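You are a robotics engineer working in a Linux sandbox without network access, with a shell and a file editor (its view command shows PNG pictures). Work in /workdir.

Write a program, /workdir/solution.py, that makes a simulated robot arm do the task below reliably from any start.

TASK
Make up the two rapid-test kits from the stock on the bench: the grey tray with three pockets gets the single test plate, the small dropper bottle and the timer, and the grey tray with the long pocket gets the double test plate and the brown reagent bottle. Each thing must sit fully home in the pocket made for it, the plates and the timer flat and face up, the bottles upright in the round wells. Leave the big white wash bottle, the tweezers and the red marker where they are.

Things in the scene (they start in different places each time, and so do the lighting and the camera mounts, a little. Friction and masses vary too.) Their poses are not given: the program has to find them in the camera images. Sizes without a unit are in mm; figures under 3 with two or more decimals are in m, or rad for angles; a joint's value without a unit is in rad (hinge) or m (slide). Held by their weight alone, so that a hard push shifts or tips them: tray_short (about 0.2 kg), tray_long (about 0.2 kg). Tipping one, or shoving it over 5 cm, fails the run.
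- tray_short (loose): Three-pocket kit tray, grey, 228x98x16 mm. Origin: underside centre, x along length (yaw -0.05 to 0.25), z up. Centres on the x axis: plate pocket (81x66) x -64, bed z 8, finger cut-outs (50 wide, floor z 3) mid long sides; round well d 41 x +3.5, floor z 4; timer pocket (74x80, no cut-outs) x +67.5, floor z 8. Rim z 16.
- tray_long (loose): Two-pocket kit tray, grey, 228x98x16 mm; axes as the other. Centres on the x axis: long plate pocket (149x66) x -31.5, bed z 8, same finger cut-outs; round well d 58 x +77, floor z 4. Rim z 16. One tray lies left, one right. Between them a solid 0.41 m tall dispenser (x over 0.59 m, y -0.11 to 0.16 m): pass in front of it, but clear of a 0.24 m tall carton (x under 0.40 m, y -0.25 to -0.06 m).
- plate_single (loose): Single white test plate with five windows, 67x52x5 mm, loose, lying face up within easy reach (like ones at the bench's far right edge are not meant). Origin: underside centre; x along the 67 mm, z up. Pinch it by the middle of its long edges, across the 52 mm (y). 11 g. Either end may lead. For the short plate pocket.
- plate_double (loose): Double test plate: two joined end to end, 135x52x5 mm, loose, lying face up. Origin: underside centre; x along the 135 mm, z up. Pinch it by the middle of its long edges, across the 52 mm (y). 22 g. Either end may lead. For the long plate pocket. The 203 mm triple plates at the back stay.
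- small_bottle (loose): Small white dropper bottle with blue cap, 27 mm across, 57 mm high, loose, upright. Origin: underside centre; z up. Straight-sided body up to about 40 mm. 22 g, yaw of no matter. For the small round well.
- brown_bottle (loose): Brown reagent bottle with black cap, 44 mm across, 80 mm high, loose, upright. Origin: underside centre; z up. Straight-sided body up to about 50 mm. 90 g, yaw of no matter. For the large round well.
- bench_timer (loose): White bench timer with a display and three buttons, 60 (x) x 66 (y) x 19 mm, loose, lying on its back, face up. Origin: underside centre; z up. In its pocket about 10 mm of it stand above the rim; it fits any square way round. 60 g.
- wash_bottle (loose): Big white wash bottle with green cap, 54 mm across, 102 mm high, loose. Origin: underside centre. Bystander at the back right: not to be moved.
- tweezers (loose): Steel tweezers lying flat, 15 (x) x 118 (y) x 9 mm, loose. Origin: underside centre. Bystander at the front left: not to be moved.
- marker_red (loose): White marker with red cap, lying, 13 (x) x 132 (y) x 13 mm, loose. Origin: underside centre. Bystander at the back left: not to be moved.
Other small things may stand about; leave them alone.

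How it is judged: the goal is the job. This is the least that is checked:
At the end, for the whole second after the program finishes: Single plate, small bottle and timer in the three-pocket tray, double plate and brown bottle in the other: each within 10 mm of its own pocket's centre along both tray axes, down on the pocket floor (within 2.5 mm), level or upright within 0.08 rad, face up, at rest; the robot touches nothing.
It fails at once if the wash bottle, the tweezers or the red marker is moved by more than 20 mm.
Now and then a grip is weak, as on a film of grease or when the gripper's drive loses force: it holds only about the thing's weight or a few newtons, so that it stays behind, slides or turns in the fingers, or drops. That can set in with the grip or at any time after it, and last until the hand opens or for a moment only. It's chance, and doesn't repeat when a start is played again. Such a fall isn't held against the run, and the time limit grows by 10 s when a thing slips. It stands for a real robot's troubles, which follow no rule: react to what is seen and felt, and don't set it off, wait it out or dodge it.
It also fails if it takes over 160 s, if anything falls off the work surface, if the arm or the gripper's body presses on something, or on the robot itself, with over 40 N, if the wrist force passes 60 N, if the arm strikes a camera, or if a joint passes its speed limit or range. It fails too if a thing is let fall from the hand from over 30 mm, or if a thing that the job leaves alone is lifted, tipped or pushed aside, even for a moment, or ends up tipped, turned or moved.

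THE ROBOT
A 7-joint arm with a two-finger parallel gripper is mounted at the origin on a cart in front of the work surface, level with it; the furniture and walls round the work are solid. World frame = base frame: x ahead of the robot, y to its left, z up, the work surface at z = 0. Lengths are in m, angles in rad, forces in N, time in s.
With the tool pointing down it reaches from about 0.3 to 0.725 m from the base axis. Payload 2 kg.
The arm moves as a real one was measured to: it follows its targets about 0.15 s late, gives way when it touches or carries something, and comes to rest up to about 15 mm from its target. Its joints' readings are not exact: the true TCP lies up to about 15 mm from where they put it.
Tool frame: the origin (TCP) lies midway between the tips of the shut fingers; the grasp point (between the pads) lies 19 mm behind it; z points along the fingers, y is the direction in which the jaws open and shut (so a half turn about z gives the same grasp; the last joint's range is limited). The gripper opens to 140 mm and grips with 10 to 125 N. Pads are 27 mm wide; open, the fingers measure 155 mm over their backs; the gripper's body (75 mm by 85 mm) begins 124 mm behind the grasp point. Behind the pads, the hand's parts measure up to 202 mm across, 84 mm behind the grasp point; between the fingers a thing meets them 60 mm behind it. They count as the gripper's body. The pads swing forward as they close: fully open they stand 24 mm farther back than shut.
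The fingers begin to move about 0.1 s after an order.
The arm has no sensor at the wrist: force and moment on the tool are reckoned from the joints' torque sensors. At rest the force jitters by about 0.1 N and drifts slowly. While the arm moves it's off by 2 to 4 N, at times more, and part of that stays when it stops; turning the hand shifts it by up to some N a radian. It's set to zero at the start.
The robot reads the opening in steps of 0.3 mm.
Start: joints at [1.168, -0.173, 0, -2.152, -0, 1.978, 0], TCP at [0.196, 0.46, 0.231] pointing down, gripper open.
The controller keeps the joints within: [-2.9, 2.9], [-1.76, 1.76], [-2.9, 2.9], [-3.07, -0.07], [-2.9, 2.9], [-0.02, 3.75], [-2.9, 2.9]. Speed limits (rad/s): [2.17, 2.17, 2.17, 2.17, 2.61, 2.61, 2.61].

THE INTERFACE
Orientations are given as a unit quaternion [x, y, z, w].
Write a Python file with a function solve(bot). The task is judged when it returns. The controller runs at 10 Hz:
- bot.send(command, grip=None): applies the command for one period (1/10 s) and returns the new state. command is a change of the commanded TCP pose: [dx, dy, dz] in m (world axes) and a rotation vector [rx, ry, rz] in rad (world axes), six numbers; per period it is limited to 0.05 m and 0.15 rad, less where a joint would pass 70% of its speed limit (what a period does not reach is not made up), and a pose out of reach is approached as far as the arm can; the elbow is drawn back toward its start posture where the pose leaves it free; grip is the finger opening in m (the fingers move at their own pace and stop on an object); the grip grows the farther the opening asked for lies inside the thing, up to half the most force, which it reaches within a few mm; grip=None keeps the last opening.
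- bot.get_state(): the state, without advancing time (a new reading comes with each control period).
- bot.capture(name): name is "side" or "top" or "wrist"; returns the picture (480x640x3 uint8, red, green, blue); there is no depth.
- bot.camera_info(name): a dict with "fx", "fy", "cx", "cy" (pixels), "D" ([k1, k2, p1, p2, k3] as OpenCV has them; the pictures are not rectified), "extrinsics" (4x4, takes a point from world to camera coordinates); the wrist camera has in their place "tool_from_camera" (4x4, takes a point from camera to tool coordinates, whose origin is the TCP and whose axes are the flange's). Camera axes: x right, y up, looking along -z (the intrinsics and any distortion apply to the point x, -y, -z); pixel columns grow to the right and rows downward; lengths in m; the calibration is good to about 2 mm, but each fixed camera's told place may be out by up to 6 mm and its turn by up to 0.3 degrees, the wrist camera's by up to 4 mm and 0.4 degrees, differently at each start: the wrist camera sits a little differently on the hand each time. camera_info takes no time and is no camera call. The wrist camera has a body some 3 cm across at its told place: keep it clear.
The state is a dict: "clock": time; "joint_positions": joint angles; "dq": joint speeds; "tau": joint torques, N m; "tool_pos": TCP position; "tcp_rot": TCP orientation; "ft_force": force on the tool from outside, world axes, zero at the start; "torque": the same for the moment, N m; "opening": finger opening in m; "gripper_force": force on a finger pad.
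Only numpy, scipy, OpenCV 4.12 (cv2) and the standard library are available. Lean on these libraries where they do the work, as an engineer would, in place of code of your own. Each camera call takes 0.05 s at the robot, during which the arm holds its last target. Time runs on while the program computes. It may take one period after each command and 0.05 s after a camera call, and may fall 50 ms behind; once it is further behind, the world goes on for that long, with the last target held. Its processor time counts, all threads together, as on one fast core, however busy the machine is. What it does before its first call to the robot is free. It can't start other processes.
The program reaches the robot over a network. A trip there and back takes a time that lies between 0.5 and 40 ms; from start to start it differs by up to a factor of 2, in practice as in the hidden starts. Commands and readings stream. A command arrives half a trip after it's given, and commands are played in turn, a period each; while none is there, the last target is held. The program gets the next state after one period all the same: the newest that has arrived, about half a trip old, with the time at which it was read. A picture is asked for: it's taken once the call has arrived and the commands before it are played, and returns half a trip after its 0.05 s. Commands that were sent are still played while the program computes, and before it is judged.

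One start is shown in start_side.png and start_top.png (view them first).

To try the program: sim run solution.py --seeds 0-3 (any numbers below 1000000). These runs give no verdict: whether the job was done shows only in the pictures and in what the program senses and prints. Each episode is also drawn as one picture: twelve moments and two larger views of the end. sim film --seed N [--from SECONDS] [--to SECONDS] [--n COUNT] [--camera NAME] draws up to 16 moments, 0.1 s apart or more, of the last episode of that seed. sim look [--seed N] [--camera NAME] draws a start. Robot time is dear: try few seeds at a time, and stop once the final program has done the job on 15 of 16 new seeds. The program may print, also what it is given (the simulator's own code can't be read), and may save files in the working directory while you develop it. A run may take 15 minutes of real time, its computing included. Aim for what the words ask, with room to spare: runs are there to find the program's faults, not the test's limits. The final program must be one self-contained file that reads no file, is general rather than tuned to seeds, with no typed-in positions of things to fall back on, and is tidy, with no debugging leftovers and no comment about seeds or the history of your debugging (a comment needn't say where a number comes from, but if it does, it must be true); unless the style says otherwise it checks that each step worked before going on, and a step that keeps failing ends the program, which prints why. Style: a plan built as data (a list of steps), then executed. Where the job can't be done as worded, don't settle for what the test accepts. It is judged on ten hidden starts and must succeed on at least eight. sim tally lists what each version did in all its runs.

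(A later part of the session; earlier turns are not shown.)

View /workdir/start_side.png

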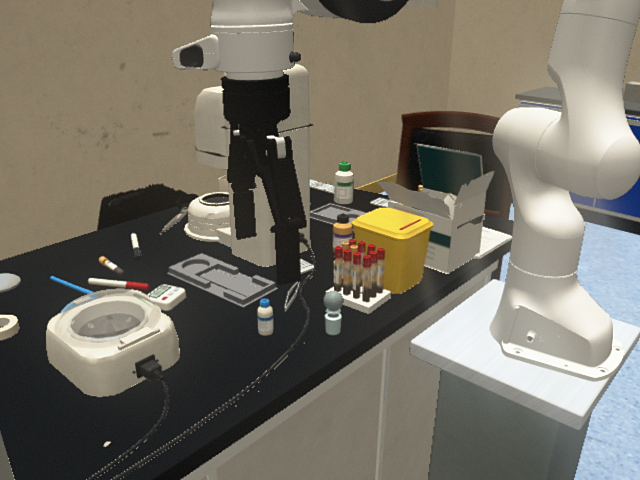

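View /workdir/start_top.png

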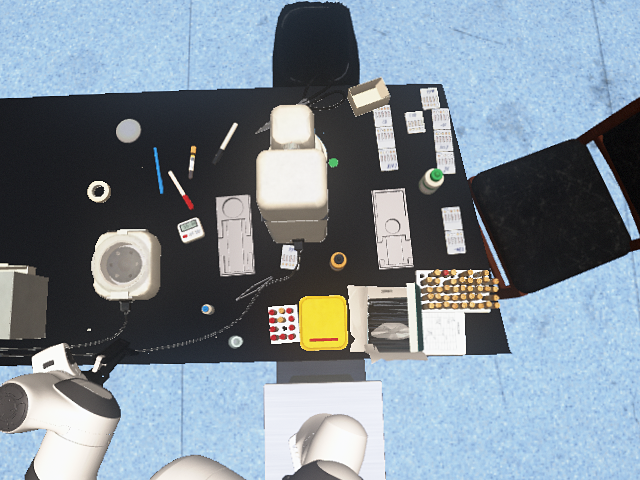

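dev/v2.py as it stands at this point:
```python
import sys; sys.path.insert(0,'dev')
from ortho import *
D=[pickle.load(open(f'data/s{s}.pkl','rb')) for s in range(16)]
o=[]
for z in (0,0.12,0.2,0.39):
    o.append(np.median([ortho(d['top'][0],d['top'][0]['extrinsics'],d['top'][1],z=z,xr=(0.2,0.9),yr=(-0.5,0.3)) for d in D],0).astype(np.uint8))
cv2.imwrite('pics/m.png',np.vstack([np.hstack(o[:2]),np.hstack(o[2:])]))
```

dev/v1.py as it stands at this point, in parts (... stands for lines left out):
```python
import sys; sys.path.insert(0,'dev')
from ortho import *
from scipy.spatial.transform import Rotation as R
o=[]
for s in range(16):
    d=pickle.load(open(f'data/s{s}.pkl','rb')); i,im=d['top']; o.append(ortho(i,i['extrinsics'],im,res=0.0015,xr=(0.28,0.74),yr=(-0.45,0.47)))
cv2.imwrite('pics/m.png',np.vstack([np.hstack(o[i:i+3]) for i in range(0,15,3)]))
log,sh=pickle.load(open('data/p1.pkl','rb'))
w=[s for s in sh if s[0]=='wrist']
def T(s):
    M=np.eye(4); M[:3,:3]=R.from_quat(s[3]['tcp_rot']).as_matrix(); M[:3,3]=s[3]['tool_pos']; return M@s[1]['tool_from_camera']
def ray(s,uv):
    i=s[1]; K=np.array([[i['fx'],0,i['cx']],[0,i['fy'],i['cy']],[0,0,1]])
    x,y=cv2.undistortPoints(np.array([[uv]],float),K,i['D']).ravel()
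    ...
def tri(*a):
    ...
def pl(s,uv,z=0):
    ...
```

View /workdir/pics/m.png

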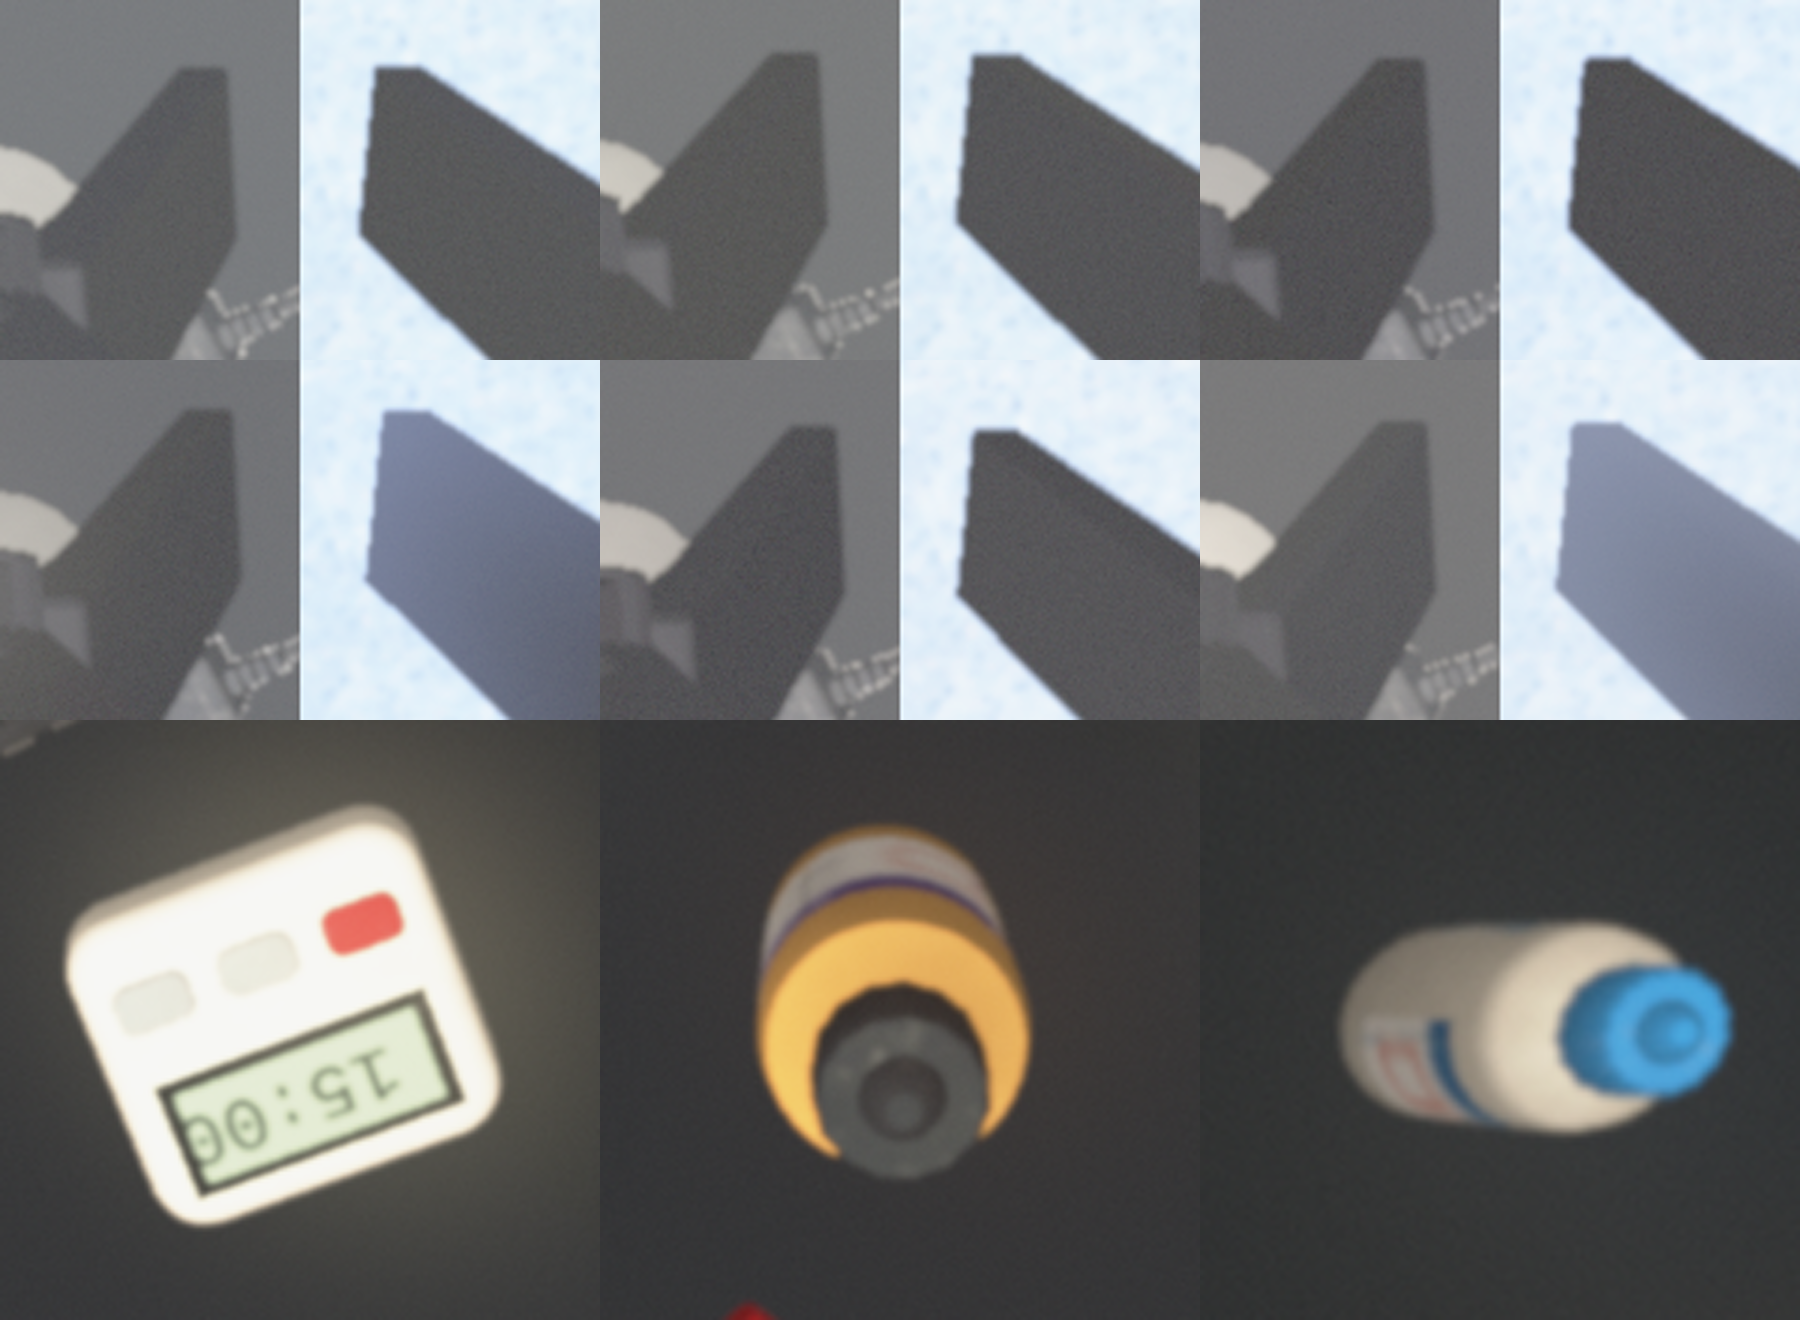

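```bash
cd /workdir; cat > dev/a_head.py <<'E'
"""Make up the two rapid-test kits.

The top camera finds the trays and the stock roughly. The wrist camera, calibrated on the
fingertips, measures each thing before the grip, in the hand and in its pocket. Heights are
felt by touch. Poses are 4x4 matrices, lengths are in m and angles in rad.
"""
from collections import deque, namedtuple
from dataclasses import dataclass
from itertools import permutations, product

import cv2
import numpy as np
from scipy.ndimage import gaussian_filter1d, map_coordinates
from scipy.optimize import least_squares
from scipy.spatial.transform import Rotation

cv2.setNumThreads(1)


class StepFailed(Exception):
    """A step did not have the effect it should."""


# ---------------------------------------------------------------- geometry

def pose(xyz=(0, 0, 0), yaw=0.0, pitch=0.0):
    T = np.eye(4)
    T[:3, :3] = Rotation.from_euler("ZY", [yaw, pitch]).as_matrix()
    T[:3, 3] = xyz
    return T


def apply(T, points):
    return np.asarray(points) @ T[:3, :3].T + T[:3, 3]


def moved(T, change):
    """T shifted by change[:3] and turned about its own origin by change[3:], in world axes."""
    out = T.copy()
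    out[:3, 3] += change[:3]
    out[:3, :3] = Rotation.from_rotvec(change[3:]).as_matrix() @ T[:3, :3]
    return out


def difference(A, B):
    """The change that moves A to B."""
    return np.r_[B[:3, 3] - A[:3, 3], Rotation.from_matrix(B[:3, :3] @ A[:3, :3].T).as_rotvec()]


def raised(T, height):
    return pose((0, 0, height)) @ T


def yaw_of(T):
    return np.arctan2(-T[0, 1], T[1, 1]) if T[2, 2] > 0 else np.arctan2(T[0, 1], -T[1, 1])


def tilt_of(T):
    return np.arccos(np.clip(abs(T[2, 2]), 0, 1))


def half_turn_wrap(angle):
    return (angle + np.pi / 2) % np.pi - np.pi / 2


def rounded_outline(length, width, radius):
    quarter = np.linspace(0, np.pi / 2, 7)
    corner = [length / 2 - radius, width / 2 - radius] + radius * np.c_[np.cos(quarter), np.sin(quarter)]
    return np.vstack([corner, corner[::-1] * [-1, 1], -corner, corner[::-1] * [1, -1]])


# ---------------------------------------------------------------- the things

@dataclass(frozen=True)
class Shape:
    name: str
    length: float
    width: float
    body: float             # height of the straight sides
    height: float
    corner: float           # radius of the outline's corners
    tip: float = 0.0        # the fingertips grip this far above the underside
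    colour: str = ""        # what tells it from the others

    @property
    def is_bottle(self):
        return self.height > self.length

    @property
    def outline(self):
        return rounded_outline(self.length, self.width, self.corner)

    @property
    def solid(self):
        return np.vstack([np.insert(self.outline, 2, z, axis=1) for z in (0, self.body)])


TRAY = Shape("tray", 0.228, 0.098, 0.016, 0.016, 0.0005)
DOUBLE = Shape("double plate", 0.135, 0.052, 0.005, 0.005, 0.003, 0.0003)
SINGLE = Shape("single plate", 0.067, 0.052, 0.005, 0.005, 0.003, 0.0003)
TIMER = Shape("timer", 0.060, 0.066, 0.016, 0.019, 0.009, 0.0095, "red")
SMALL = Shape("small bottle", 0.027, 0.027, 0.040, 0.057, 0.0135, 0.019, "blue")
BROWN = Shape("brown bottle", 0.044, 0.044, 0.052, 0.080, 0.022, 0.024, "orange")

Pocket = namedtuple("Pocket", "tray x floor")
POCKETS = {
    DOUBLE: Pocket("long", -0.0315, 0.008),
    BROWN: Pocket("long", 0.077, 0.004),
    TIMER: Pocket("short", 0.0675, 0.008),
    SMALL: Pocket("short", 0.0035, 0.004),
    SINGLE: Pocket("short", -0.064, 0.008),
}
PLAY = 0.007                # between a thing and its pocket's walls
REACH = (0.30, 0.725)

Block = namedtuple("Block", "x y yaw half_x half_y top weight")


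def zone(x0, x1, y0, y1, top, weight=1.0):
    return Block((x0 + x1) / 2, (y0 + y1) / 2, 0.0, (x1 - x0) / 2, (y1 - y0) / 2, top, weight)


# The bench's fixed equipment, to keep out of. The weight says how much coming near it counts.
EQUIPMENT = [
    zone(0.590, 0.90, -0.025, 0.140, 0.41),         # dispenser
    zone(0.590, 0.90, -0.110, 0.160, 0.41, 0.01),   # the whole space given for the dispenser
    zone(0.540, 0.60, -0.015, 0.130, 0.41, 0.03),   # its front cover, as the cameras see it
    zone(0.200, 0.40, -0.250, -0.060, 0.24),        # carton
    zone(0.230, 0.38, -0.060, 0.140, 0.13),         # sharps box and tube rack
    zone(0.210, 0.445, -0.470, -0.250, 0.10),       # large tube rack
    zone(0.380, 0.58, 0.440, 0.620, 0.09),          # centrifuge
    zone(0.240, 0.29, 0.210, 0.260, 0.08),          # glass dropper
    zone(0.655, 0.75, -0.360, -0.275, 0.105),       # back right corner, with the wash bottle
]


def distances(points, blocks):
    """Distance of each point from each block (negative inside), shaped (..., blocks)."""
    x, y, yaw, half_x, half_y, top, _ = np.array(blocks, np.float32).T
    points = np.asarray(points, np.float32)
    dx, dy = points[..., :1] - x, points[..., 1:2] - y
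    a = np.abs(dx * np.cos(yaw) + dy * np.sin(yaw)) - half_x
    b = np.abs(dy * np.cos(yaw) - dx * np.sin(yaw)) - half_y
    c = points[..., 2:] - top
    outside = np.sqrt(np.maximum(a, 0) ** 2 + np.maximum(b, 0) ** 2 + np.maximum(c, 0) ** 2)
    return outside + np.minimum(np.maximum(np.maximum(a, b), c), 0)


# ---------------------------------------------------------------- the hand

DOWN = np.diag([1.0, -1.0, -1.0, 1.0])      # tool axes when it points down; also camera to OpenCV axes
PAD_HALF_WIDTH, PAD_THICKNESS, PAD_LENGTH = 0.0135, 0.0075, 0.065
FULL_OPENING = 0.14


def setback(opening):
    """How far the fingertips stand behind the TCP: they swing on links 0.1 m long."""
    shut = -0.049
    return 0.1 * (np.cos(shut) - np.sqrt(1 - (opening / 0.2 + np.sin(shut)) ** 2))


def pads(opening, length=PAD_LENGTH):
    """The corners of the two pads, in tool coordinates."""
    corners = np.array(list(product((-PAD_HALF_WIDTH, PAD_HALF_WIDTH),
                                    (opening / 2, opening / 2 + PAD_THICKNESS),
                                    (-setback(opening), -setback(opening) - length))))
    return [corners, corners * [1, -1, 1]]


def linkages(opening):
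    """Corners around the links behind each pad, in tool coordinates."""
    y, z = opening / 2, -setback(opening)
    section = [(y - 0.002, z - 0.062), (y + 0.032, z - 0.062), (y + 0.034, z - 0.085),
               (0.004, -0.16), (0.06, -0.16)]
    corners = np.array([(x, *yz) for x in (-0.02, 0.02) for yz in section])
    return [corners, corners * [1, -1, 1]]

E
cat > dev/b_vision.py <<'E'

# ---------------------------------------------------------------- vision

class View:
    """A picture, with the camera's pose and the solids that stand in the way."""

    def __init__(self, image, info, camera, in_the_way=()):
        self.image = image
        self.brightness = image.max(axis=2).astype(np.float32)
        self.K = np.array([[info["fx"], 0, info["cx"]], [0, info["fy"], info["cy"]], [0, 0, 1]])
        self.D = np.asarray(info["D"], float)
        self.from_world = np.linalg.inv(camera @ DOWN)
        self.clear = np.zeros(image.shape[:2], np.uint8)
        self.clear[4:-4, 4:-4] = 1
        for solid in in_the_way:
            self.hide(solid)

    def project(self, points):
        pixels, _ = cv2.projectPoints(apply(self.from_world, points), np.zeros(3), np.zeros(3), self.K, self.D)
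        return pixels[:, 0]

    def hide(self, solid):
        hull = cv2.convexHull(self.project(solid).round().astype(np.int32))
        cv2.fillConvexPoly(self.clear, hull, 0)
        cv2.polylines(self.clear, [hull], True, 0, 5)

    def sees(self, pixels):
        return map_coordinates(self.clear, pixels.T[::-1], order=0) > 0

    def plan_view(self, corner, size, cell):
        """The level plane from `corner` on, redrawn with columns along x and rows along y."""
        H = self.from_world[:3] @ np.array([[cell, 0, corner[0]], [0, cell, corner[1]],
                                            [0, 0, corner[2]], [0, 0, 1]])
        u, v = cv2.initUndistortRectifyMap(self.K, self.D, np.eye(3), np.linalg.inv(H), size, cv2.CV_32FC1)
        return (cv2.remap(self.image, u, v, cv2.INTER_LINEAR, borderMode=cv2.BORDER_REPLICATE).astype(np.float32),
                cv2.remap(self.clear, u, v, cv2.INTER_NEAREST))


def colour_map(image, colour):
    """How much each pixel is of the colour, from 0 to 1."""
    r, g, b = np.moveaxis(image, -1, 0)
    excess = {"red": r - np.maximum(g, b) - 0.5 * (g - b).clip(0),
              "blue": b - r,
              "orange": np.minimum(r - b, 3 * (g - b))}[colour]
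    return np.clip((excess / (image.max(axis=-1) + 40) - 0.12) / 0.18, 0, 1)


def ring(inner, outer, cell):
    """A kernel that averages over a ring."""
    n = int(0.04 / cell)
    radius = np.hypot(*np.mgrid[-n:n + 1, -n:n + 1]) * cell
    inside = ((radius >= inner) & (radius <= outer)).astype(np.float32)
    return inside / inside.sum()


def outline_scores(image, clear, shape, yaws, cell):
    """For each yaw and place, how much of the outline is a step from dark up to bright."""
    level = cv2.GaussianBlur(np.log(image.max(axis=2) + 20), (0, 0), 0.8)
    slope = np.dstack(np.gradient(level)[::-1])
    slope *= clear[..., None] / (np.linalg.norm(slope, axis=2, keepdims=True) + 0.04)
    n = int(np.hypot(shape.length, shape.width) / 2 / cell) + 3
    slope = cv2.copyMakeBorder(slope, n, n, n, n, cv2.BORDER_CONSTANT)
    scores = []
    for yaw in yaws:
        filled = np.zeros((2 * n + 1, 2 * n + 1), np.uint8)
        corners = shape.outline @ pose(yaw=yaw)[:2, :2].T / cell + n
        cv2.fillConvexPoly(filled, (corners * 16).round().astype(np.int32), 255, shift=4)
        template = np.dstack(np.gradient(filled.astype(np.float32))[::-1])
        scores.append(cv2.matchTemplate(slope, template, cv2.TM_CCORR) / np.linalg.norm(template, axis=2).sum())
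    return np.array(scores)


def search(view, shape, low, high, base=0.0, yaws=None, taken=(), cell=0.002):
    """Best rough pose, and its score, of a thing whose centre lies between `low` and `high`."""
    rim = max(shape.length, shape.width) / 2 + 0.01
    level = base + (shape.height - 0.004 if shape is SMALL else shape.body)
    corner = np.r_[np.subtract(low, rim), level]
    size = tuple(((np.subtract(high, low) + 2 * rim) / cell).astype(int))
    image, clear = view.plan_view(corner, size, cell)
    if shape.is_bottle:
        kernel = (ring(0, 0.007, cell) - ring(0.013, 0.02, cell) if shape is SMALL else
                  ring(0.014, 0.021, cell) - ring(0, 0.007, cell) - ring(0.028, 0.036, cell))
        yaws, scores = [0.0], cv2.filter2D(colour_map(image, shape.colour), -1, kernel)[None]
    else:
        yaws = np.arange(-np.pi / 2, np.pi / 2, 0.005 / shape.length) if yaws is None else yaws
        scores = outline_scores(image, clear, shape, yaws, cell)
        if shape in (TIMER, SINGLE):
            button = np.minimum(cv2.filter2D(colour_map(image, "red"), -1, ring(0, 0.028, cell)) / 0.012, 1)
            scores += 0.3 * (button - 1 if shape is TIMER else -button)
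    xy = corner[:2] + np.dstack(np.meshgrid(range(size[0]), range(size[1]))) * cell
    allowed = (xy >= low).all(axis=2) & (xy <= high).all(axis=2)
    if taken:
        allowed &= distances(np.insert(xy, 2, 0, axis=2), taken).min(axis=2) > 0.005
    scores[:, ~allowed] = -1
    k, row, column = np.unravel_index(scores.argmax(), scores.shape)
    return pose((*xy[row, column], base), yaws[k]), scores[k, row, column]


def silhouette(view, solids, T):
    """Visible points on the convex solids' silhouettes, with their outward normals in the picture."""
    points, normals = [], []
    for solid in solids:
        pixels = view.project(apply(T, solid))
        hull = cv2.convexHull(pixels.astype(np.float32), returnPoints=False).ravel()
        sides = np.roll(pixels[hull], -1, axis=0) - pixels[hull]
        lengths = np.linalg.norm(sides, axis=1) + 1e-9
        ends = np.cumsum(lengths)
        along = np.arange(1.0, ends[-1], 3.0)
        side = np.searchsorted(ends, along)
        back = ((ends[side] - along) / lengths[side])[:, None]
        points.append(back * solid[hull[side]] + (1 - back) * solid[np.roll(hull, -1)[side]])
        normals.append(sides[side, ::-1] * [1, -1] / lengths[side, None])
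    points, normals = np.vstack(points), np.vstack(normals)
    seen = view.sees(view.project(apply(T, points)))
    return points[seen], normals[seen]


def edge_offsets(view, pixels, normals, span, polarity):
    """Distance in pixels along each normal to the best edge within `span`; NaN if there is none."""
    offsets = np.arange(-span - 1, span + 1.01, 0.5)
    line = pixels[:, None] + offsets[:, None] * normals[:, None]
    profile = map_coordinates(view.brightness, np.moveaxis(line, -1, 0)[::-1], order=1, mode="nearest")
    slope = -polarity * gaussian_filter1d(profile, 1.5, axis=1, order=1, mode="nearest") * 2
    before, here, after = slope[:, :-2], slope[:, 1:-1], slope[:, 2:]
    darker_side = np.minimum(np.roll(profile, -4, axis=1), np.roll(profile, 4, axis=1))[:, 1:-1]
    merit = here / (darker_side + 20) * np.exp(-0.5 * (offsets[1:-1] / span) ** 2)
    merit[(here <= before) | (here < after) | (here < 2)] = 0
    best = np.arange(len(pixels)), merit.argmax(axis=1)
    fraction = 0.5 * (before[best] - after[best]) / np.minimum(before[best] - 2 * here[best] + after[best], -1e-6)
    return np.where(merit[best] > 0, offsets[1:-1][best[1]] + 0.5 * fraction, np.nan)


def fit(view, solids, guess, spread, polarity=1, spans=(9, 5, 2.5)):
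    """Move the solids until their silhouettes lie on the picture's edges.

    `spread` is how far each of the six coordinates may be from the guess, 0 for a fixed one.
    Returns the pose and the share of the visible silhouette that lies on an edge.
    """
    free = np.diag(spread)[:, np.nonzero(spread)[0]]
    x, T = np.zeros(free.shape[1]), guess
    for span in spans:
        points, normals = silhouette(view, solids, T)
        if len(points) < 25:
            return T, 0.0
        pixels = view.project(apply(T, points))
        offsets = edge_offsets(view, pixels, normals, span, polarity)
        found = ~np.isnan(offsets)
        if found.sum() < 15:
            return T, 0.0
        edges = pixels + offsets[:, None] * normals

        def misses(x):
            now = view.project(apply(moved(guess, free @ x), points[found]))
            return ((now - edges[found]) * normals[found]).sum(axis=1)

        x = least_squares(lambda x: np.r_[0.4 * np.arcsinh(misses(x) / 0.4), x], x, ftol=1e-4, max_nfev=15).x
        T = moved(guess, free @ x)
    return T, np.sum(np.abs(misses(x)) < 1.5) / len(points)


def well_contrast(view, tray, shape):
    """How strongly the rim of this bottle's well shows on the tray."""
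    angles = np.linspace(0, 2 * np.pi, 48, endpoint=False)
    radii = shape.width / 2 + PLAY + np.linspace(-0.004, 0.004, 7)
    circles = np.stack([np.outer(radii, np.cos(angles)) + POCKETS[shape].x, np.outer(radii, np.sin(angles))], -1)
    pixels = view.project(apply(tray, np.insert(circles.reshape(-1, 2), 2, TRAY.height, axis=1)))
    samples = map_coordinates(view.brightness, pixels.T[::-1], order=1).reshape(len(radii), -1)
    return np.median(np.ptp(samples, axis=0))


def footprint(shape, T, weight=1.0):
    return Block(T[0, 3], T[1, 3], yaw_of(T), shape.length / 2, shape.width / 2, T[2, 3] + shape.height, weight)


def survey(view):
    """Rough poses of the two trays and of the stock, from the top camera."""
    sides = []
    for y0, y1 in ((0.05, 0.45), (-0.45, -0.05)):
        tray, score = search(view, TRAY, (0.4, y0), (0.7, y1), yaws=np.arange(-0.12, 0.33, 0.025), taken=EQUIPMENT)
        if score < 0.4:
            raise StepFailed("the top camera does not show both trays")
        sides.append(fit(view, [TRAY.solid], tray, [0.005, 0.005, 0, 0, 0, 0.05], spans=(3, 2))[0])
    sides.sort(key=lambda tray: well_contrast(view, tray, BROWN) - well_contrast(view, tray, SMALL))
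    trays, stock = dict(zip(("short", "long"), sides)), {}
    taken = EQUIPMENT + [footprint(TRAY, tray) for tray in sides]
    for shape in POCKETS:
        stock[shape], score = search(view, shape, (0.29, -0.48), (0.68, 0.48), taken=taken)
        if score < 0.3:
            raise StepFailed(f"the top camera does not show the {shape.name}")
        taken.append(footprint(shape, stock[shape]))
    return trays, stock

E
cat dev/a_head.py dev/b_vision.py > dev/vis.py
cat > dev/t1.py <<'E'
import sys,pickle,time; sys.path.insert(0,'dev')
import vis; from vis import *
np.set_printoptions(precision=1,suppress=True,linewidth=200)
os_=vis.search; sc=[]
def s2(*a,**k):
    r=os_(*a,**k); sc.append(round(float(r[1]),2)); return r
vis.search=s2
def draw(im,v,solids,T,c=(0,255,0)):
    p,n=silhouette(v,solids,T)
    if len(p):
      for q in v.project(apply(T,p)): cv2.circle(im,tuple((q*16).round().astype(int)),8,c,-1,shift=4)
o=[];ds=[]
for s in range(16):
    d=pickle.load(open(f'data/s{s}.pkl','rb')); i,im=d['top']
    v=View(im,i,np.linalg.inv(i['extrinsics'])); t=time.time(); sc.clear()
    tr,st=survey(v); t=time.time()-t
    i,im2=d['wrist']; w=View(im2,i,i['tool_from_camera'])
    T,q=fit(w,pads(d['s']['opening'],0.03),np.eye(4),[.004,.004,.004,0,0,.01],-1,(14,7,3,2))
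    ds.append(difference(np.eye(4),T)*1000)
    print(s,'%.2f'%t,sc,[(round(well_contrast(v,t,BROWN)),round(well_contrast(v,t,SMALL))) for t in tr.values()],ds[-1],'%.2f'%q)
    im=im[...,::-1].copy()
    for k,T in tr.items(): draw(im,v,[TRAY.solid],T,(0,255,0) if k=='short' else (0,0,255))
    for (k,T),c in zip(st.items(),[(0,0,255),(0,0,255),(255,0,255),(0,255,255),(0,255,0)]): draw(im,v,[k.solid],T,c)
    o.append(im[150:350,140:500])
print(np.mean(ds,0),np.std(ds,0))
cv2.imwrite('pics/m.png',cv2.resize(np.vstack([np.hstack(o[i:i+4]) for i in range(0,16,4)]),None,fx=1.35,fy=1.35))
E
python3 dev/t1.py
```

View /workdir/pics/m.png

```text
0 2.21 [0.82, 0.81, 0.85, 0.97, 0.85, 1.0, 0.87] [(2, 27), (29, 3)] [ 3.8 -1.2 -3.   0.   0.   1.9] 0.53
1 2.34 [0.84, 0.79, 0.84, 0.82, 0.85, 1.0, 0.79] [(2, 31), (30, 3)] [ 3.2  2.5 -2.5  0.   0.   2.5] 0.50
2 2.20 [0.84, 0.86, 0.91, 0.97, 0.87, 1.0, 0.79] [(2, 36), (41, 5)] [ 4.5 -1.1 -1.5  0.   0.   9.8] 0.53
3 2.10 [0.85, 0.84, 0.88, 0.99, 0.84, 1.0, 0.85] [(2, 39), (36, 3)] [ 1.5 -0.2 -3.7  0.   0.   4.2] 0.55
4 2.14 [0.83, 0.82, 0.89, 0.99, 0.85, 1.0, 0.92] [(2, 28), (55, 3)] [ 0.7 -0.3  1.1  0.   0.   0.8] 0.55
5 2.11 [0.88, 0.86, 0.89, 0.99, 0.74, 1.0, 0.91] [(2, 54), (40, 4)] [-1.2 -1.4 -0.7  0.   0.   8.2] 0.56
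6 2.10 [0.83, 0.85, 0.85, 0.81, 0.84, 1.0, 0.85] [(2, 41), (56, 3)] [ 1.9 -1.4 -5.   0.   0.   3.1] 0.54
7 2.14 [0.83, 0.87, 0.87, 0.72, 0.84, 1.0, 0.89] [(2, 30), (47, 5)] [ 1.9  0.6 -3.2  0.   0.   2.4] 0.52
8 2.04 [0.84, 0.86, 0.87, 0.93, 0.89, 1.0, 0.87] [(2, 35), (49, 4)] [ 3.   0.7 -3.   0.   0.   6.3] 0.50
9 2.04 [0.84, 0.84, 0.91, 0.96, 0.86, 1.0, 0.87] [(2, 42), (54, 4)] [ 1.4 -2.  -3.1  0.   0.   5.5] 0.55
10 2.16 [0.83, 0.79, 0.85, 0.69, 0.84, 1.0, 0.88] [(2, 29), (31, 4)] [3.8 2.4 0.1 0.  0.  2.9] 0.55
11 2.43 [0.81, 0.84, 0.91, 0.94, 0.87, 1.0, 0.84] [(2, 21), (42, 3)] [ 4.7 -1.9 -0.9  0.   0.   7.2] 0.53
12 2.26 [0.87, 0.82, 0.85, 0.92, 0.89, 1.0, 0.88] [(2, 42), (39, 3)] [ 0.5  0.2 -4.6  0.   0.   6.5] 0.53
13 2.24 [0.81, 0.84, 0.89, 0.79, 0.84, 1.0, 0.86] [(2, 35), (34, 2)] [ 1.5 -2.6 -3.9  0.   0.   7. ] 0.51
14 2.58 [0.82, 0.81, 0.85, 0.96, 0.85, 1.0, 0.88] [(2, 34), (32, 4)] [ 3.3 -1.  -2.4  0.   0.   3.6] 0.56
15 2.51 [0.82, 0.84, 0.87, 0.97, 0.84, 1.0, 0.77] [(2, 32), (53, 3)] [ 1.7  3.5 -4.5  0.   0.   0.7] 0.48
[ 2.3 -0.2 -2.6  0.   0.   4.5] [1.5 1.7 1.7 0.  0.  2.6]
```

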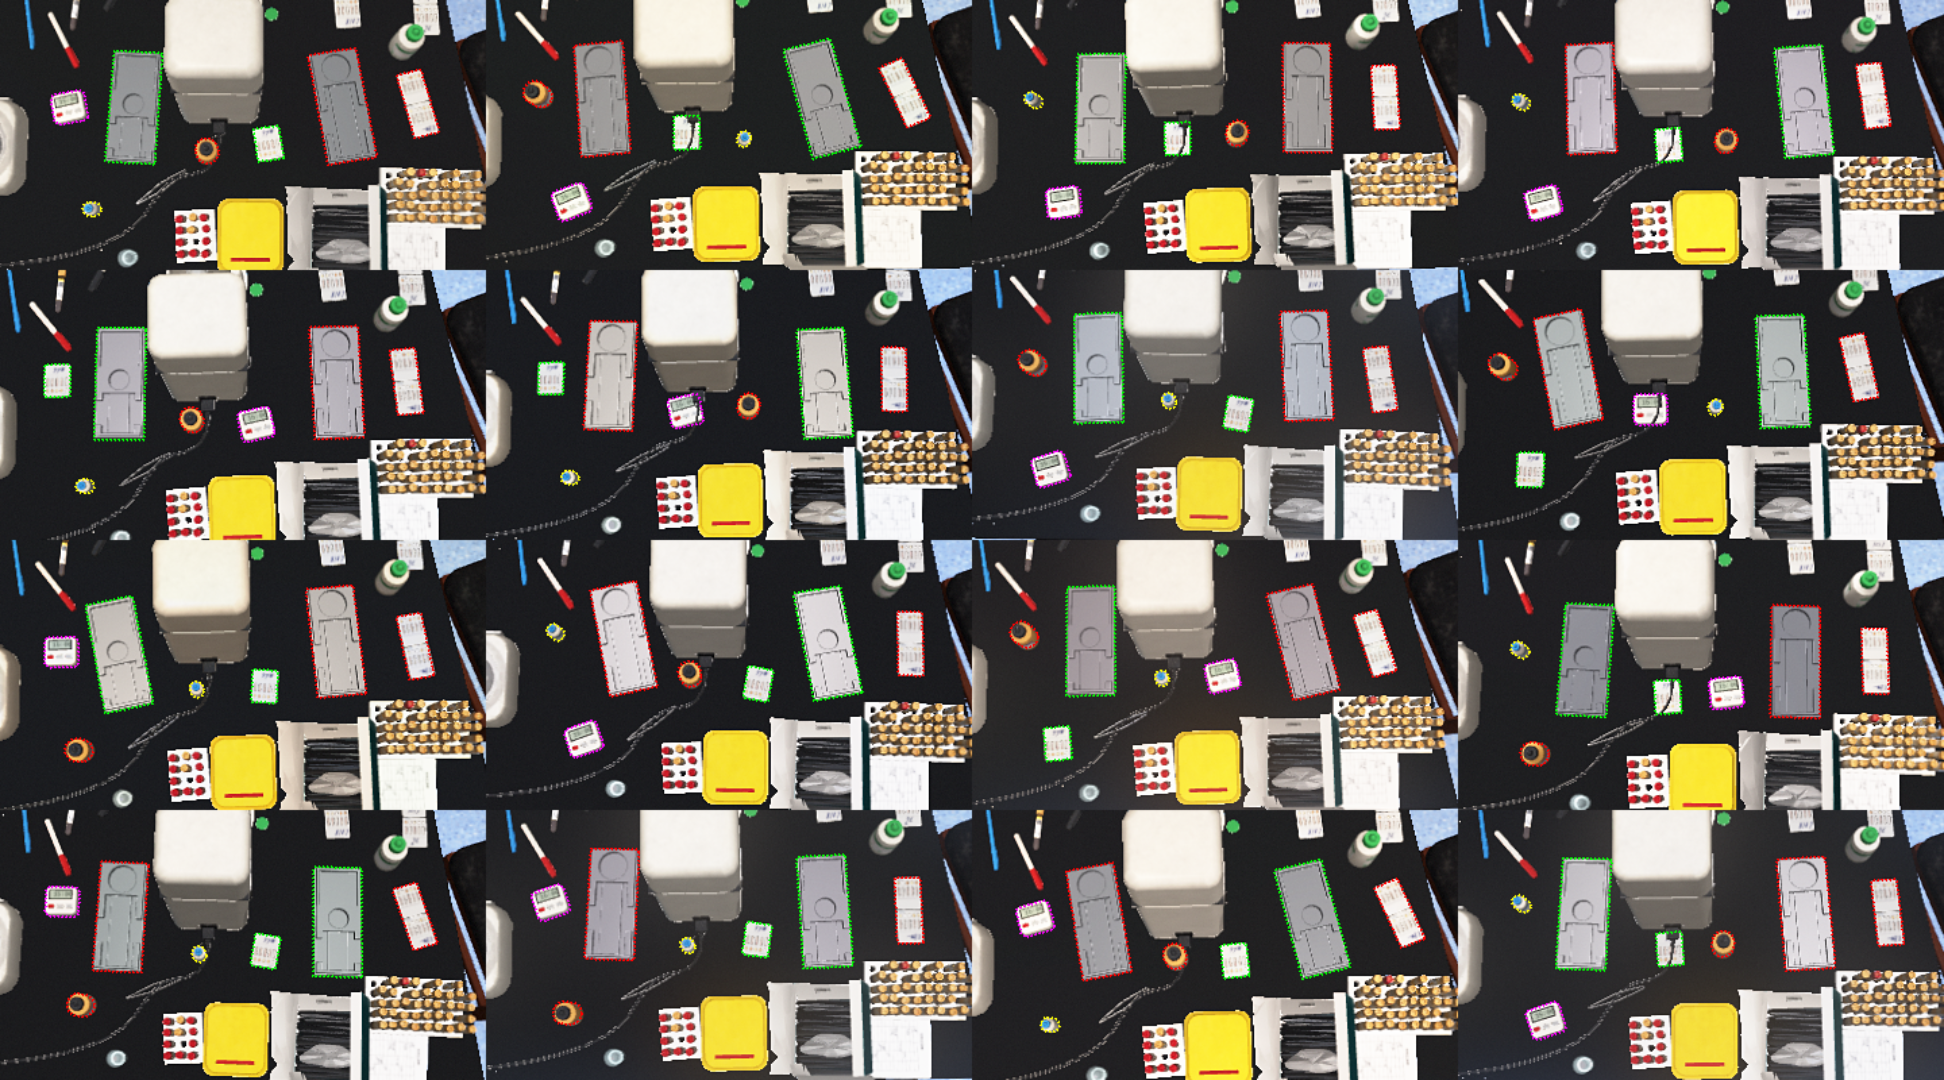

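```bash
cd /workdir; cat > dev/t2.py <<'E'
import sys,pickle,time; sys.path.insert(0,'dev')
import vis; from vis import *
np.set_printoptions(precision=1,suppress=True,linewidth=200)
def draw(im,v,solids,T,c=(0,255,0)):
    p,n=silhouette(v,solids,T)
    if len(p):
      for q in v.project(apply(T,p)): im[int(round(q[1])),int(round(q[0]))]=c
def tp(s):
    M=np.eye(4); M[:3,:3]=Rotation.from_quat(s['tcp_rot']).as_matrix(); M[:3,3]=s['tool_pos']; return M
o=[]
for f,seed in (('p1',1),('p2',4)):
    d=pickle.load(open(f'data/s{seed}.pkl','rb')); i,im=d['top']
    tr,st=survey(View(im,i,np.linalg.inv(i['extrinsics'])))
    i,im2=d['wrist']; w=View(im2,i,i['tool_from_camera'])
    C,q=fit(w,pads(d['s']['opening'],0.03),np.eye(4),[.004,.004,.004,0,0,.01],-1,(14,7,3,2))
    x=im2[...,::-1].copy(); draw(x,w,pads(0.14,0.03),C); o.append(x)
    cam=np.linalg.inv(C)@i['tool_from_camera']
    for n,i,im,s in pickle.load(open(f'data/{f}.pkl','rb'))[1]:
        if n!='wrist': continue
        H=tp(s); g=s['opening']
        T,q=fit(View(im,i,cam),pads(g,0.03),np.eye(4),[.004,.004,.004,0,0,.01],-1,(7,3,2))
        print('hand',H[:3,3]*1000,'%.3f'%g,difference(np.eye(4),T)*1000,'%.2f'%q)
        v=View(im,i,H@cam,[apply(H,p) for p in pads(g)+linkages(g)])
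        x=im[...,::-1].copy(); x[v.clear==0,2]+=50; n=0
        for sh,T0 in [(TRAY,t) for t in tr.values()]+list(st.items()):
            if np.linalg.norm(T0[:2,3]-H[:2,3])>0.135 : continue
            t=time.time()
            T1,sc=search(v,sh,T0[:2,3]-0.035,T0[:2,3]+0.035,yaws=yaw_of(T0)+np.arange(-.1,.11,.025),cell=0.0015)
            T,q=fit(v,[sh.solid],T1,[.004,.004,.008,0,0,0 if sh.is_bottle else .05])
            print('   ',sh.name,'%.2f %.2f'%(sc,q),T[:3,3]*1000,'%.3f'%yaw_of(T),(T-T0)[:3,3]*1000,'%.2f'%(time.time()-t)); draw(x,v,[sh.solid],T); n+=1
        if n:o.append(x)
o=[o[k] for k in (0,2,3,4,6,9,10,12,-1)]
cv2.imwrite('pics/m.png',np.vstack([np.hstack(o[i:i+3]) for i in range(0,9,3)]))
E
python3 dev/t2.py
```

View /workdir/pics/m.png

```text
hand [195.4 458.6 229.8] 0.140 [ 0.  -0.  -0.   0.   0.   0.1] 0.50
hand [354.6 309.2 200.6] 0.140 [-0.1  0.  -0.   0.   0.  -0.3] 0.49
    timer 0.81 0.98 [373.4 303.1  -5.6] 0.381 [20.4 -3.9 -5.6] 0.03
hand [356.4 306.5  99.9] 0.140 [-0.2  0.1  0.3  0.   0.  -2.2] 0.51
    timer 0.80 1.00 [371.  304.1  -3.6] 0.384 [18.  -2.9 -3.6] 0.03
hand [552.5 367.5 120.2] 0.140 [-0.   0.2 -0.   0.   0.  -1. ] 0.51
    tray 0.56 0.87 [578.7 238.1  -8.3] 0.067 [18.5 -9.5 -8.3] 0.08
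    brown bottle 0.69 0.91 [581.3 362.7  14.8] -0.000 [ 13.3 -11.3  14.8] 0.01
hand [549.3 257.3 117.9] 0.070 [-0.4  0.2 -0.6  0.   0.  -7.9] 0.58
    tray 0.56 0.93 [578.3 240.4  -7.6] 0.075 [18.1 -7.1 -7.6] 0.08
    brown bottle 0.39 0.65 [585.2 368.7  -3.1] -0.000 [17.2 -5.3 -3.1] 0.02
hand [424.1 252.2 198.1] 0.070 [-0.3  0.1 -0.5  0.   0.  -4.4] 0.59
    timer 0.78 1.00 [372.5 302.1  -8.5] 0.384 [19.5 -4.9 -8.5] 0.03
hand [424.8  84.1 197.6] 0.070 [-0.2  0.1  0.   0.   0.  -3.6] 0.60
    small bottle 1.00 0.96 [489.1 -52.1  -0.4] -0.000 [ 18.6 -14.6  -0.4] 0.01
    single plate 0.72 0.99 [505.7  65.3   6.4] -0.043 [ 17.2 -11.2   6.4] 0.03
hand [424.6   2.9 298.6] 0.070 [-0.3  0.1 -0.3  0.   0.  -6.3] 0.61
    small bottle 0.83 1.00 [488.3 -54.2   3.6] -0.000 [ 17.8 -16.7   3.6] 0.01
    single plate 0.82 0.91 [506.3  61.1   4.7] -0.046 [ 17.8 -15.4   4.7] 0.03
hand [ 437.4 -199.7  299.2] 0.070 [-0.3  0.2 -0.4  0.   0.  -7.4] 0.60
    tray 0.48 0.98 [ 568.9 -220.8    1.1] 0.229 [ 15.9 -23.2   1.1] 0.07
hand [ 543.4 -218.8  150. ] 0.070 [-0.1  0.   0.4  0.   0.  -0.6] 0.56
    tray 0.62 0.75 [ 567.8 -218.8    0.3] 0.235 [ 14.8 -21.2   0.3] 0.08
hand [ 559.7 -340.5  150. ] 0.070 [-0.4  0.2 -0.6  0.   0.  -7.5] 0.56
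    double plate 0.69 0.99 [ 571.8 -392.     7.4] 0.383 [  9.3 -22.5   7.4] 0.04
hand [ 560.8 -339.   149.9] 0.100 [-0.1 -0.  -0.1  0.   0.  -1.4] 0.62
    double plate 0.82 0.99 [ 571.7 -392.     7.4] 0.384 [  9.2 -22.5   7.4] 0.04
hand [ 561.5 -338.   149.8] 0.052 [-0.8  0.2 -2.   0.   0.  -6.9] 0.59
    double plate 0.68 0.98 [ 571.7 -392.3    6.7] 0.384 [  9.2 -22.8   6.7] 0.04
hand [ 562.  -337.2  149.8] 0.030 [  0.4  -0.2   1.9   0.    0.  -10. ] 0.72
    double plate 0.58 0.99 [ 571.8 -392.6    5.2] 0.384 [  9.3 -23.1   5.2] 0.04
hand [ 562.4 -336.7  149.8] 0.000 [ 0.2 -0.   1.5  0.   0.  -2.2] 0.24
    double plate 0.65 0.99 [ 571.7 -392.6    5.3] 0.384 [  9.2 -23.1   5.3] 0.04
hand [376.6 305.9  29.6] 0.072 [-0.3  0.1 -0.3  0.   0.  -4.4] 0.62
    small bottle 1.00 0.93 [380.5 303.    6. ] -0.000 [14.  -1.5  6. ] 0.01
hand [376.2 305.3   1.6] 0.072 [-0.3  0.1 -0.2  0.   0.  -3.6] 0.61
    small bottle 1.00 0.85 [379.4 303.1   7.2] -0.000 [12.9 -1.4  7.2] 0.01
hand [577.4  56.9 328.3] 0.024 [0. 0. 0. 0. 0. 0.] 0.00
    brown bottle 0.99 1.00 [503.2  80.6  -4.5] -0.000 [ 13.2 -11.4  -4.5] 0.01
    timer 0.84 1.00 [499.1 -52.8 -11.8] 0.189 [ 20.1 -17.8 -11.8] 0.03
hand [626.7 -73.9 329.5] 0.024 [ 0.7 -0.1  3.3  0.   0.  -3. ] 0.49
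```

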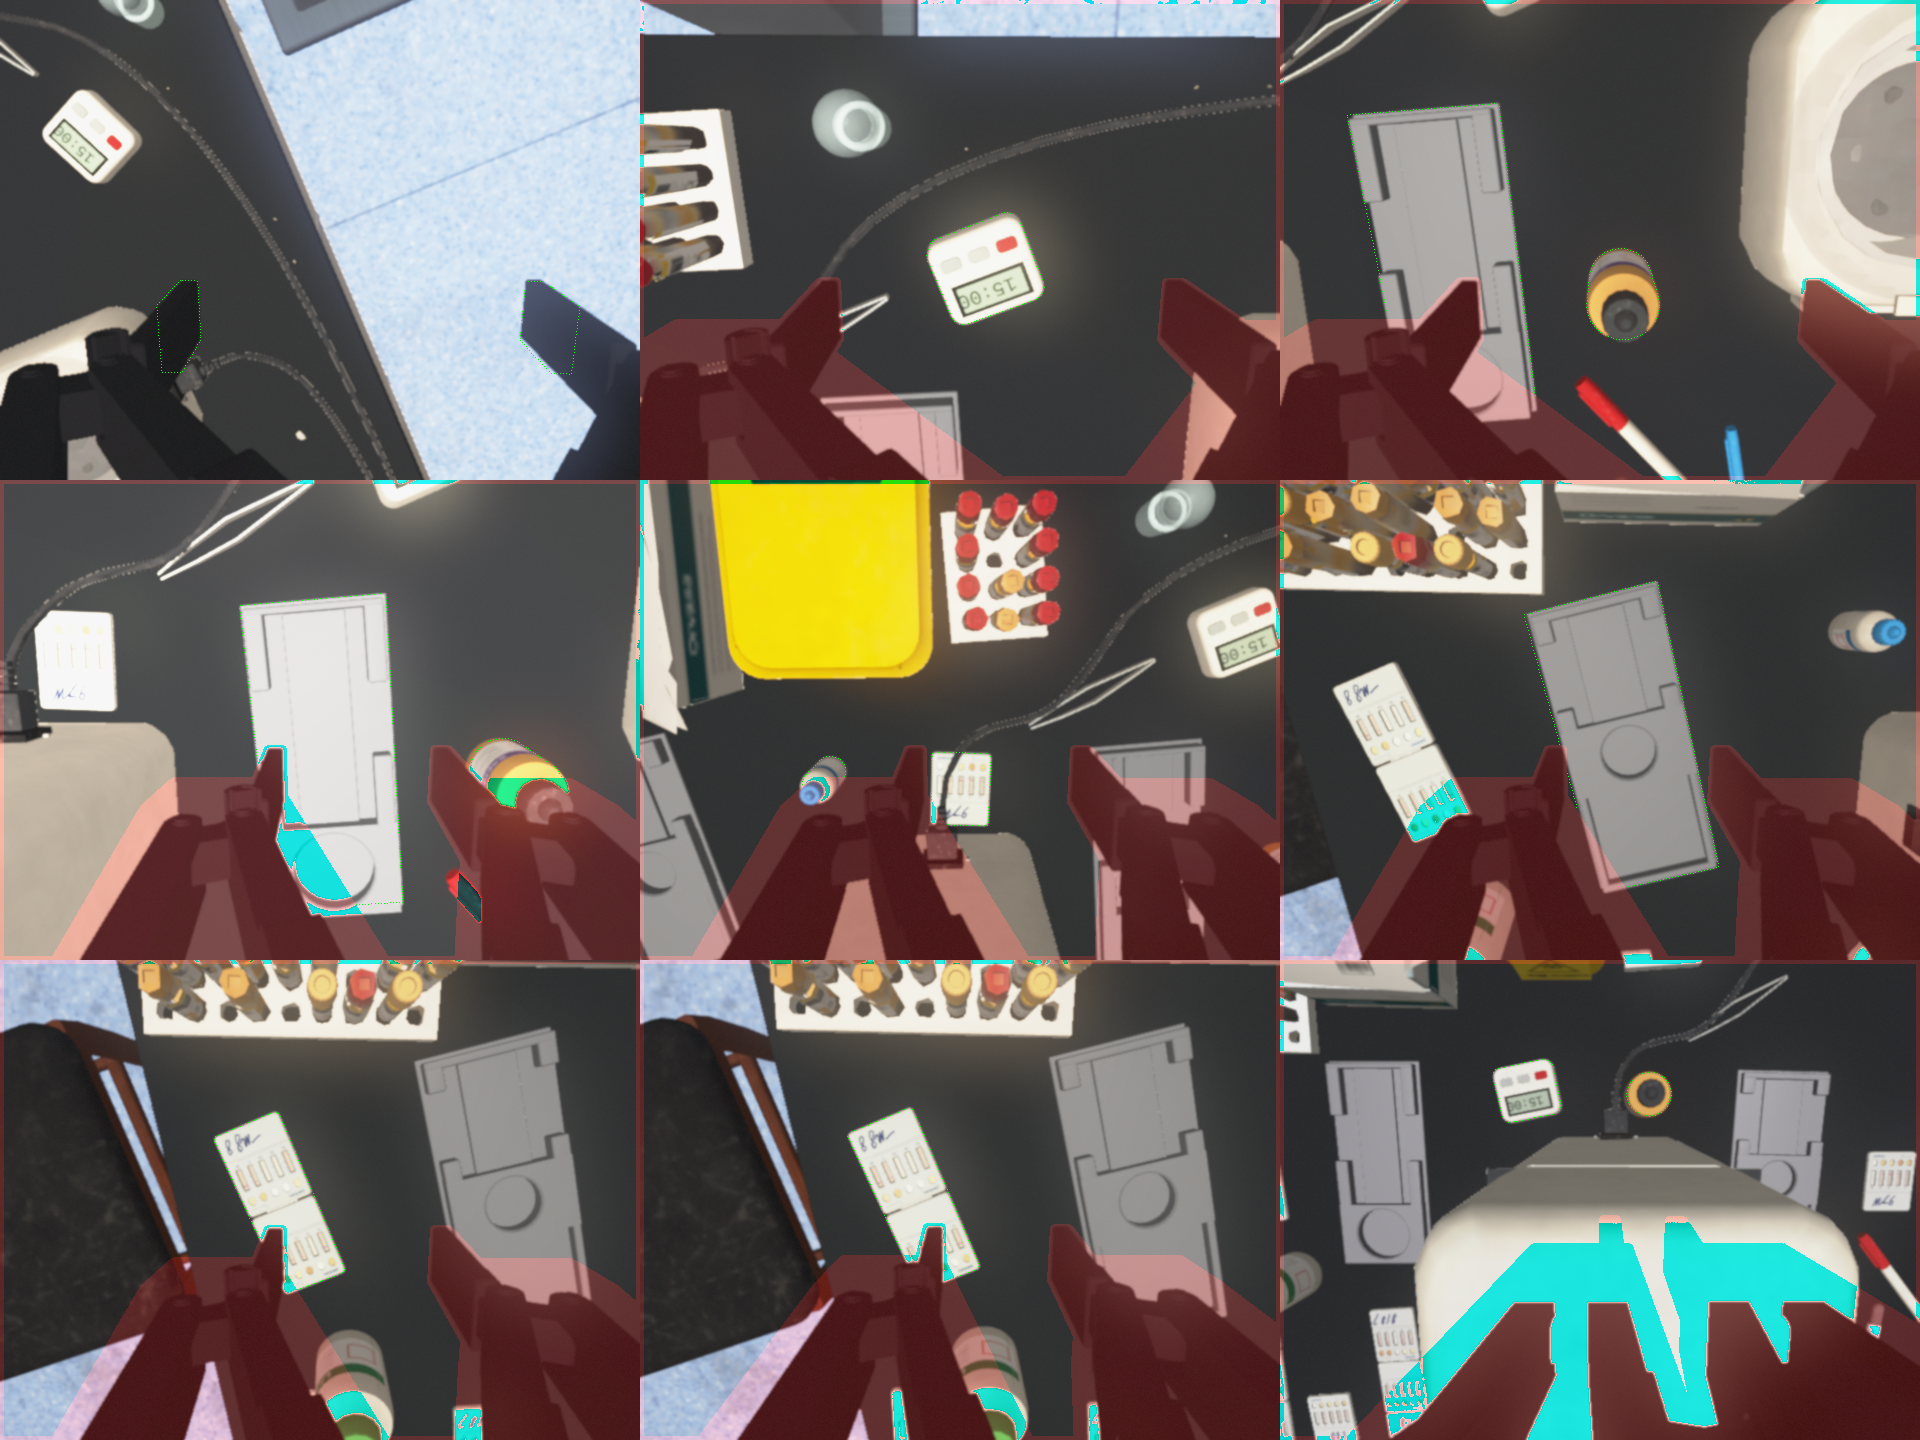

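```bash
cd /workdir; cat > dev/t3.py <<'E'
exec(open('dev/t2.py').read().split('o=[]')[0])
d=pickle.load(open(f'data/s1.pkl','rb')); i,im=d['top']
tr,st=survey(View(im,i,np.linalg.inv(i['extrinsics'])))
i,im2=d['wrist']; w=View(im2,i,i['tool_from_camera'])
C,q=fit(w,pads(d['s']['opening'],0.03),np.eye(4),[.004,.004,.004,0,0,.01],-1,(14,7,3,2))
cam=np.linalg.inv(C)@i['tool_from_camera']
W=[s for s in pickle.load(open(f'data/p1.pkl','rb'))[1] if s[0]=='wrist']
o=[]
for k,sh,c,yaw in ((4,TRAY,(.578,.240,.003),.075),(9,TRAY,(.568,-.219,.003),.235),(2,TIMER,(.370,.304,.003),.384)):
    n,i,im,s=W[k]; H=tp(s); T=pose(c,yaw)
    v=View(im,i,np.linalg.inv(T)@H@cam)
    res=0.00025 if sh is TRAY else .000125
    P,_=v.plan_view((-res*520,-res*240,.016),(1040,480),res); P=P.astype(np.uint8)[...,::-1].copy()
    cv2.polylines(P,[(sh.outline/res+[520,240]).round().astype(np.int32)],True,(0,255,0))
    o.append(P)
cv2.imwrite('pics/m.png',np.vstack(o))
E
python3 dev/t3.py
```

View /workdir/pics/m.png

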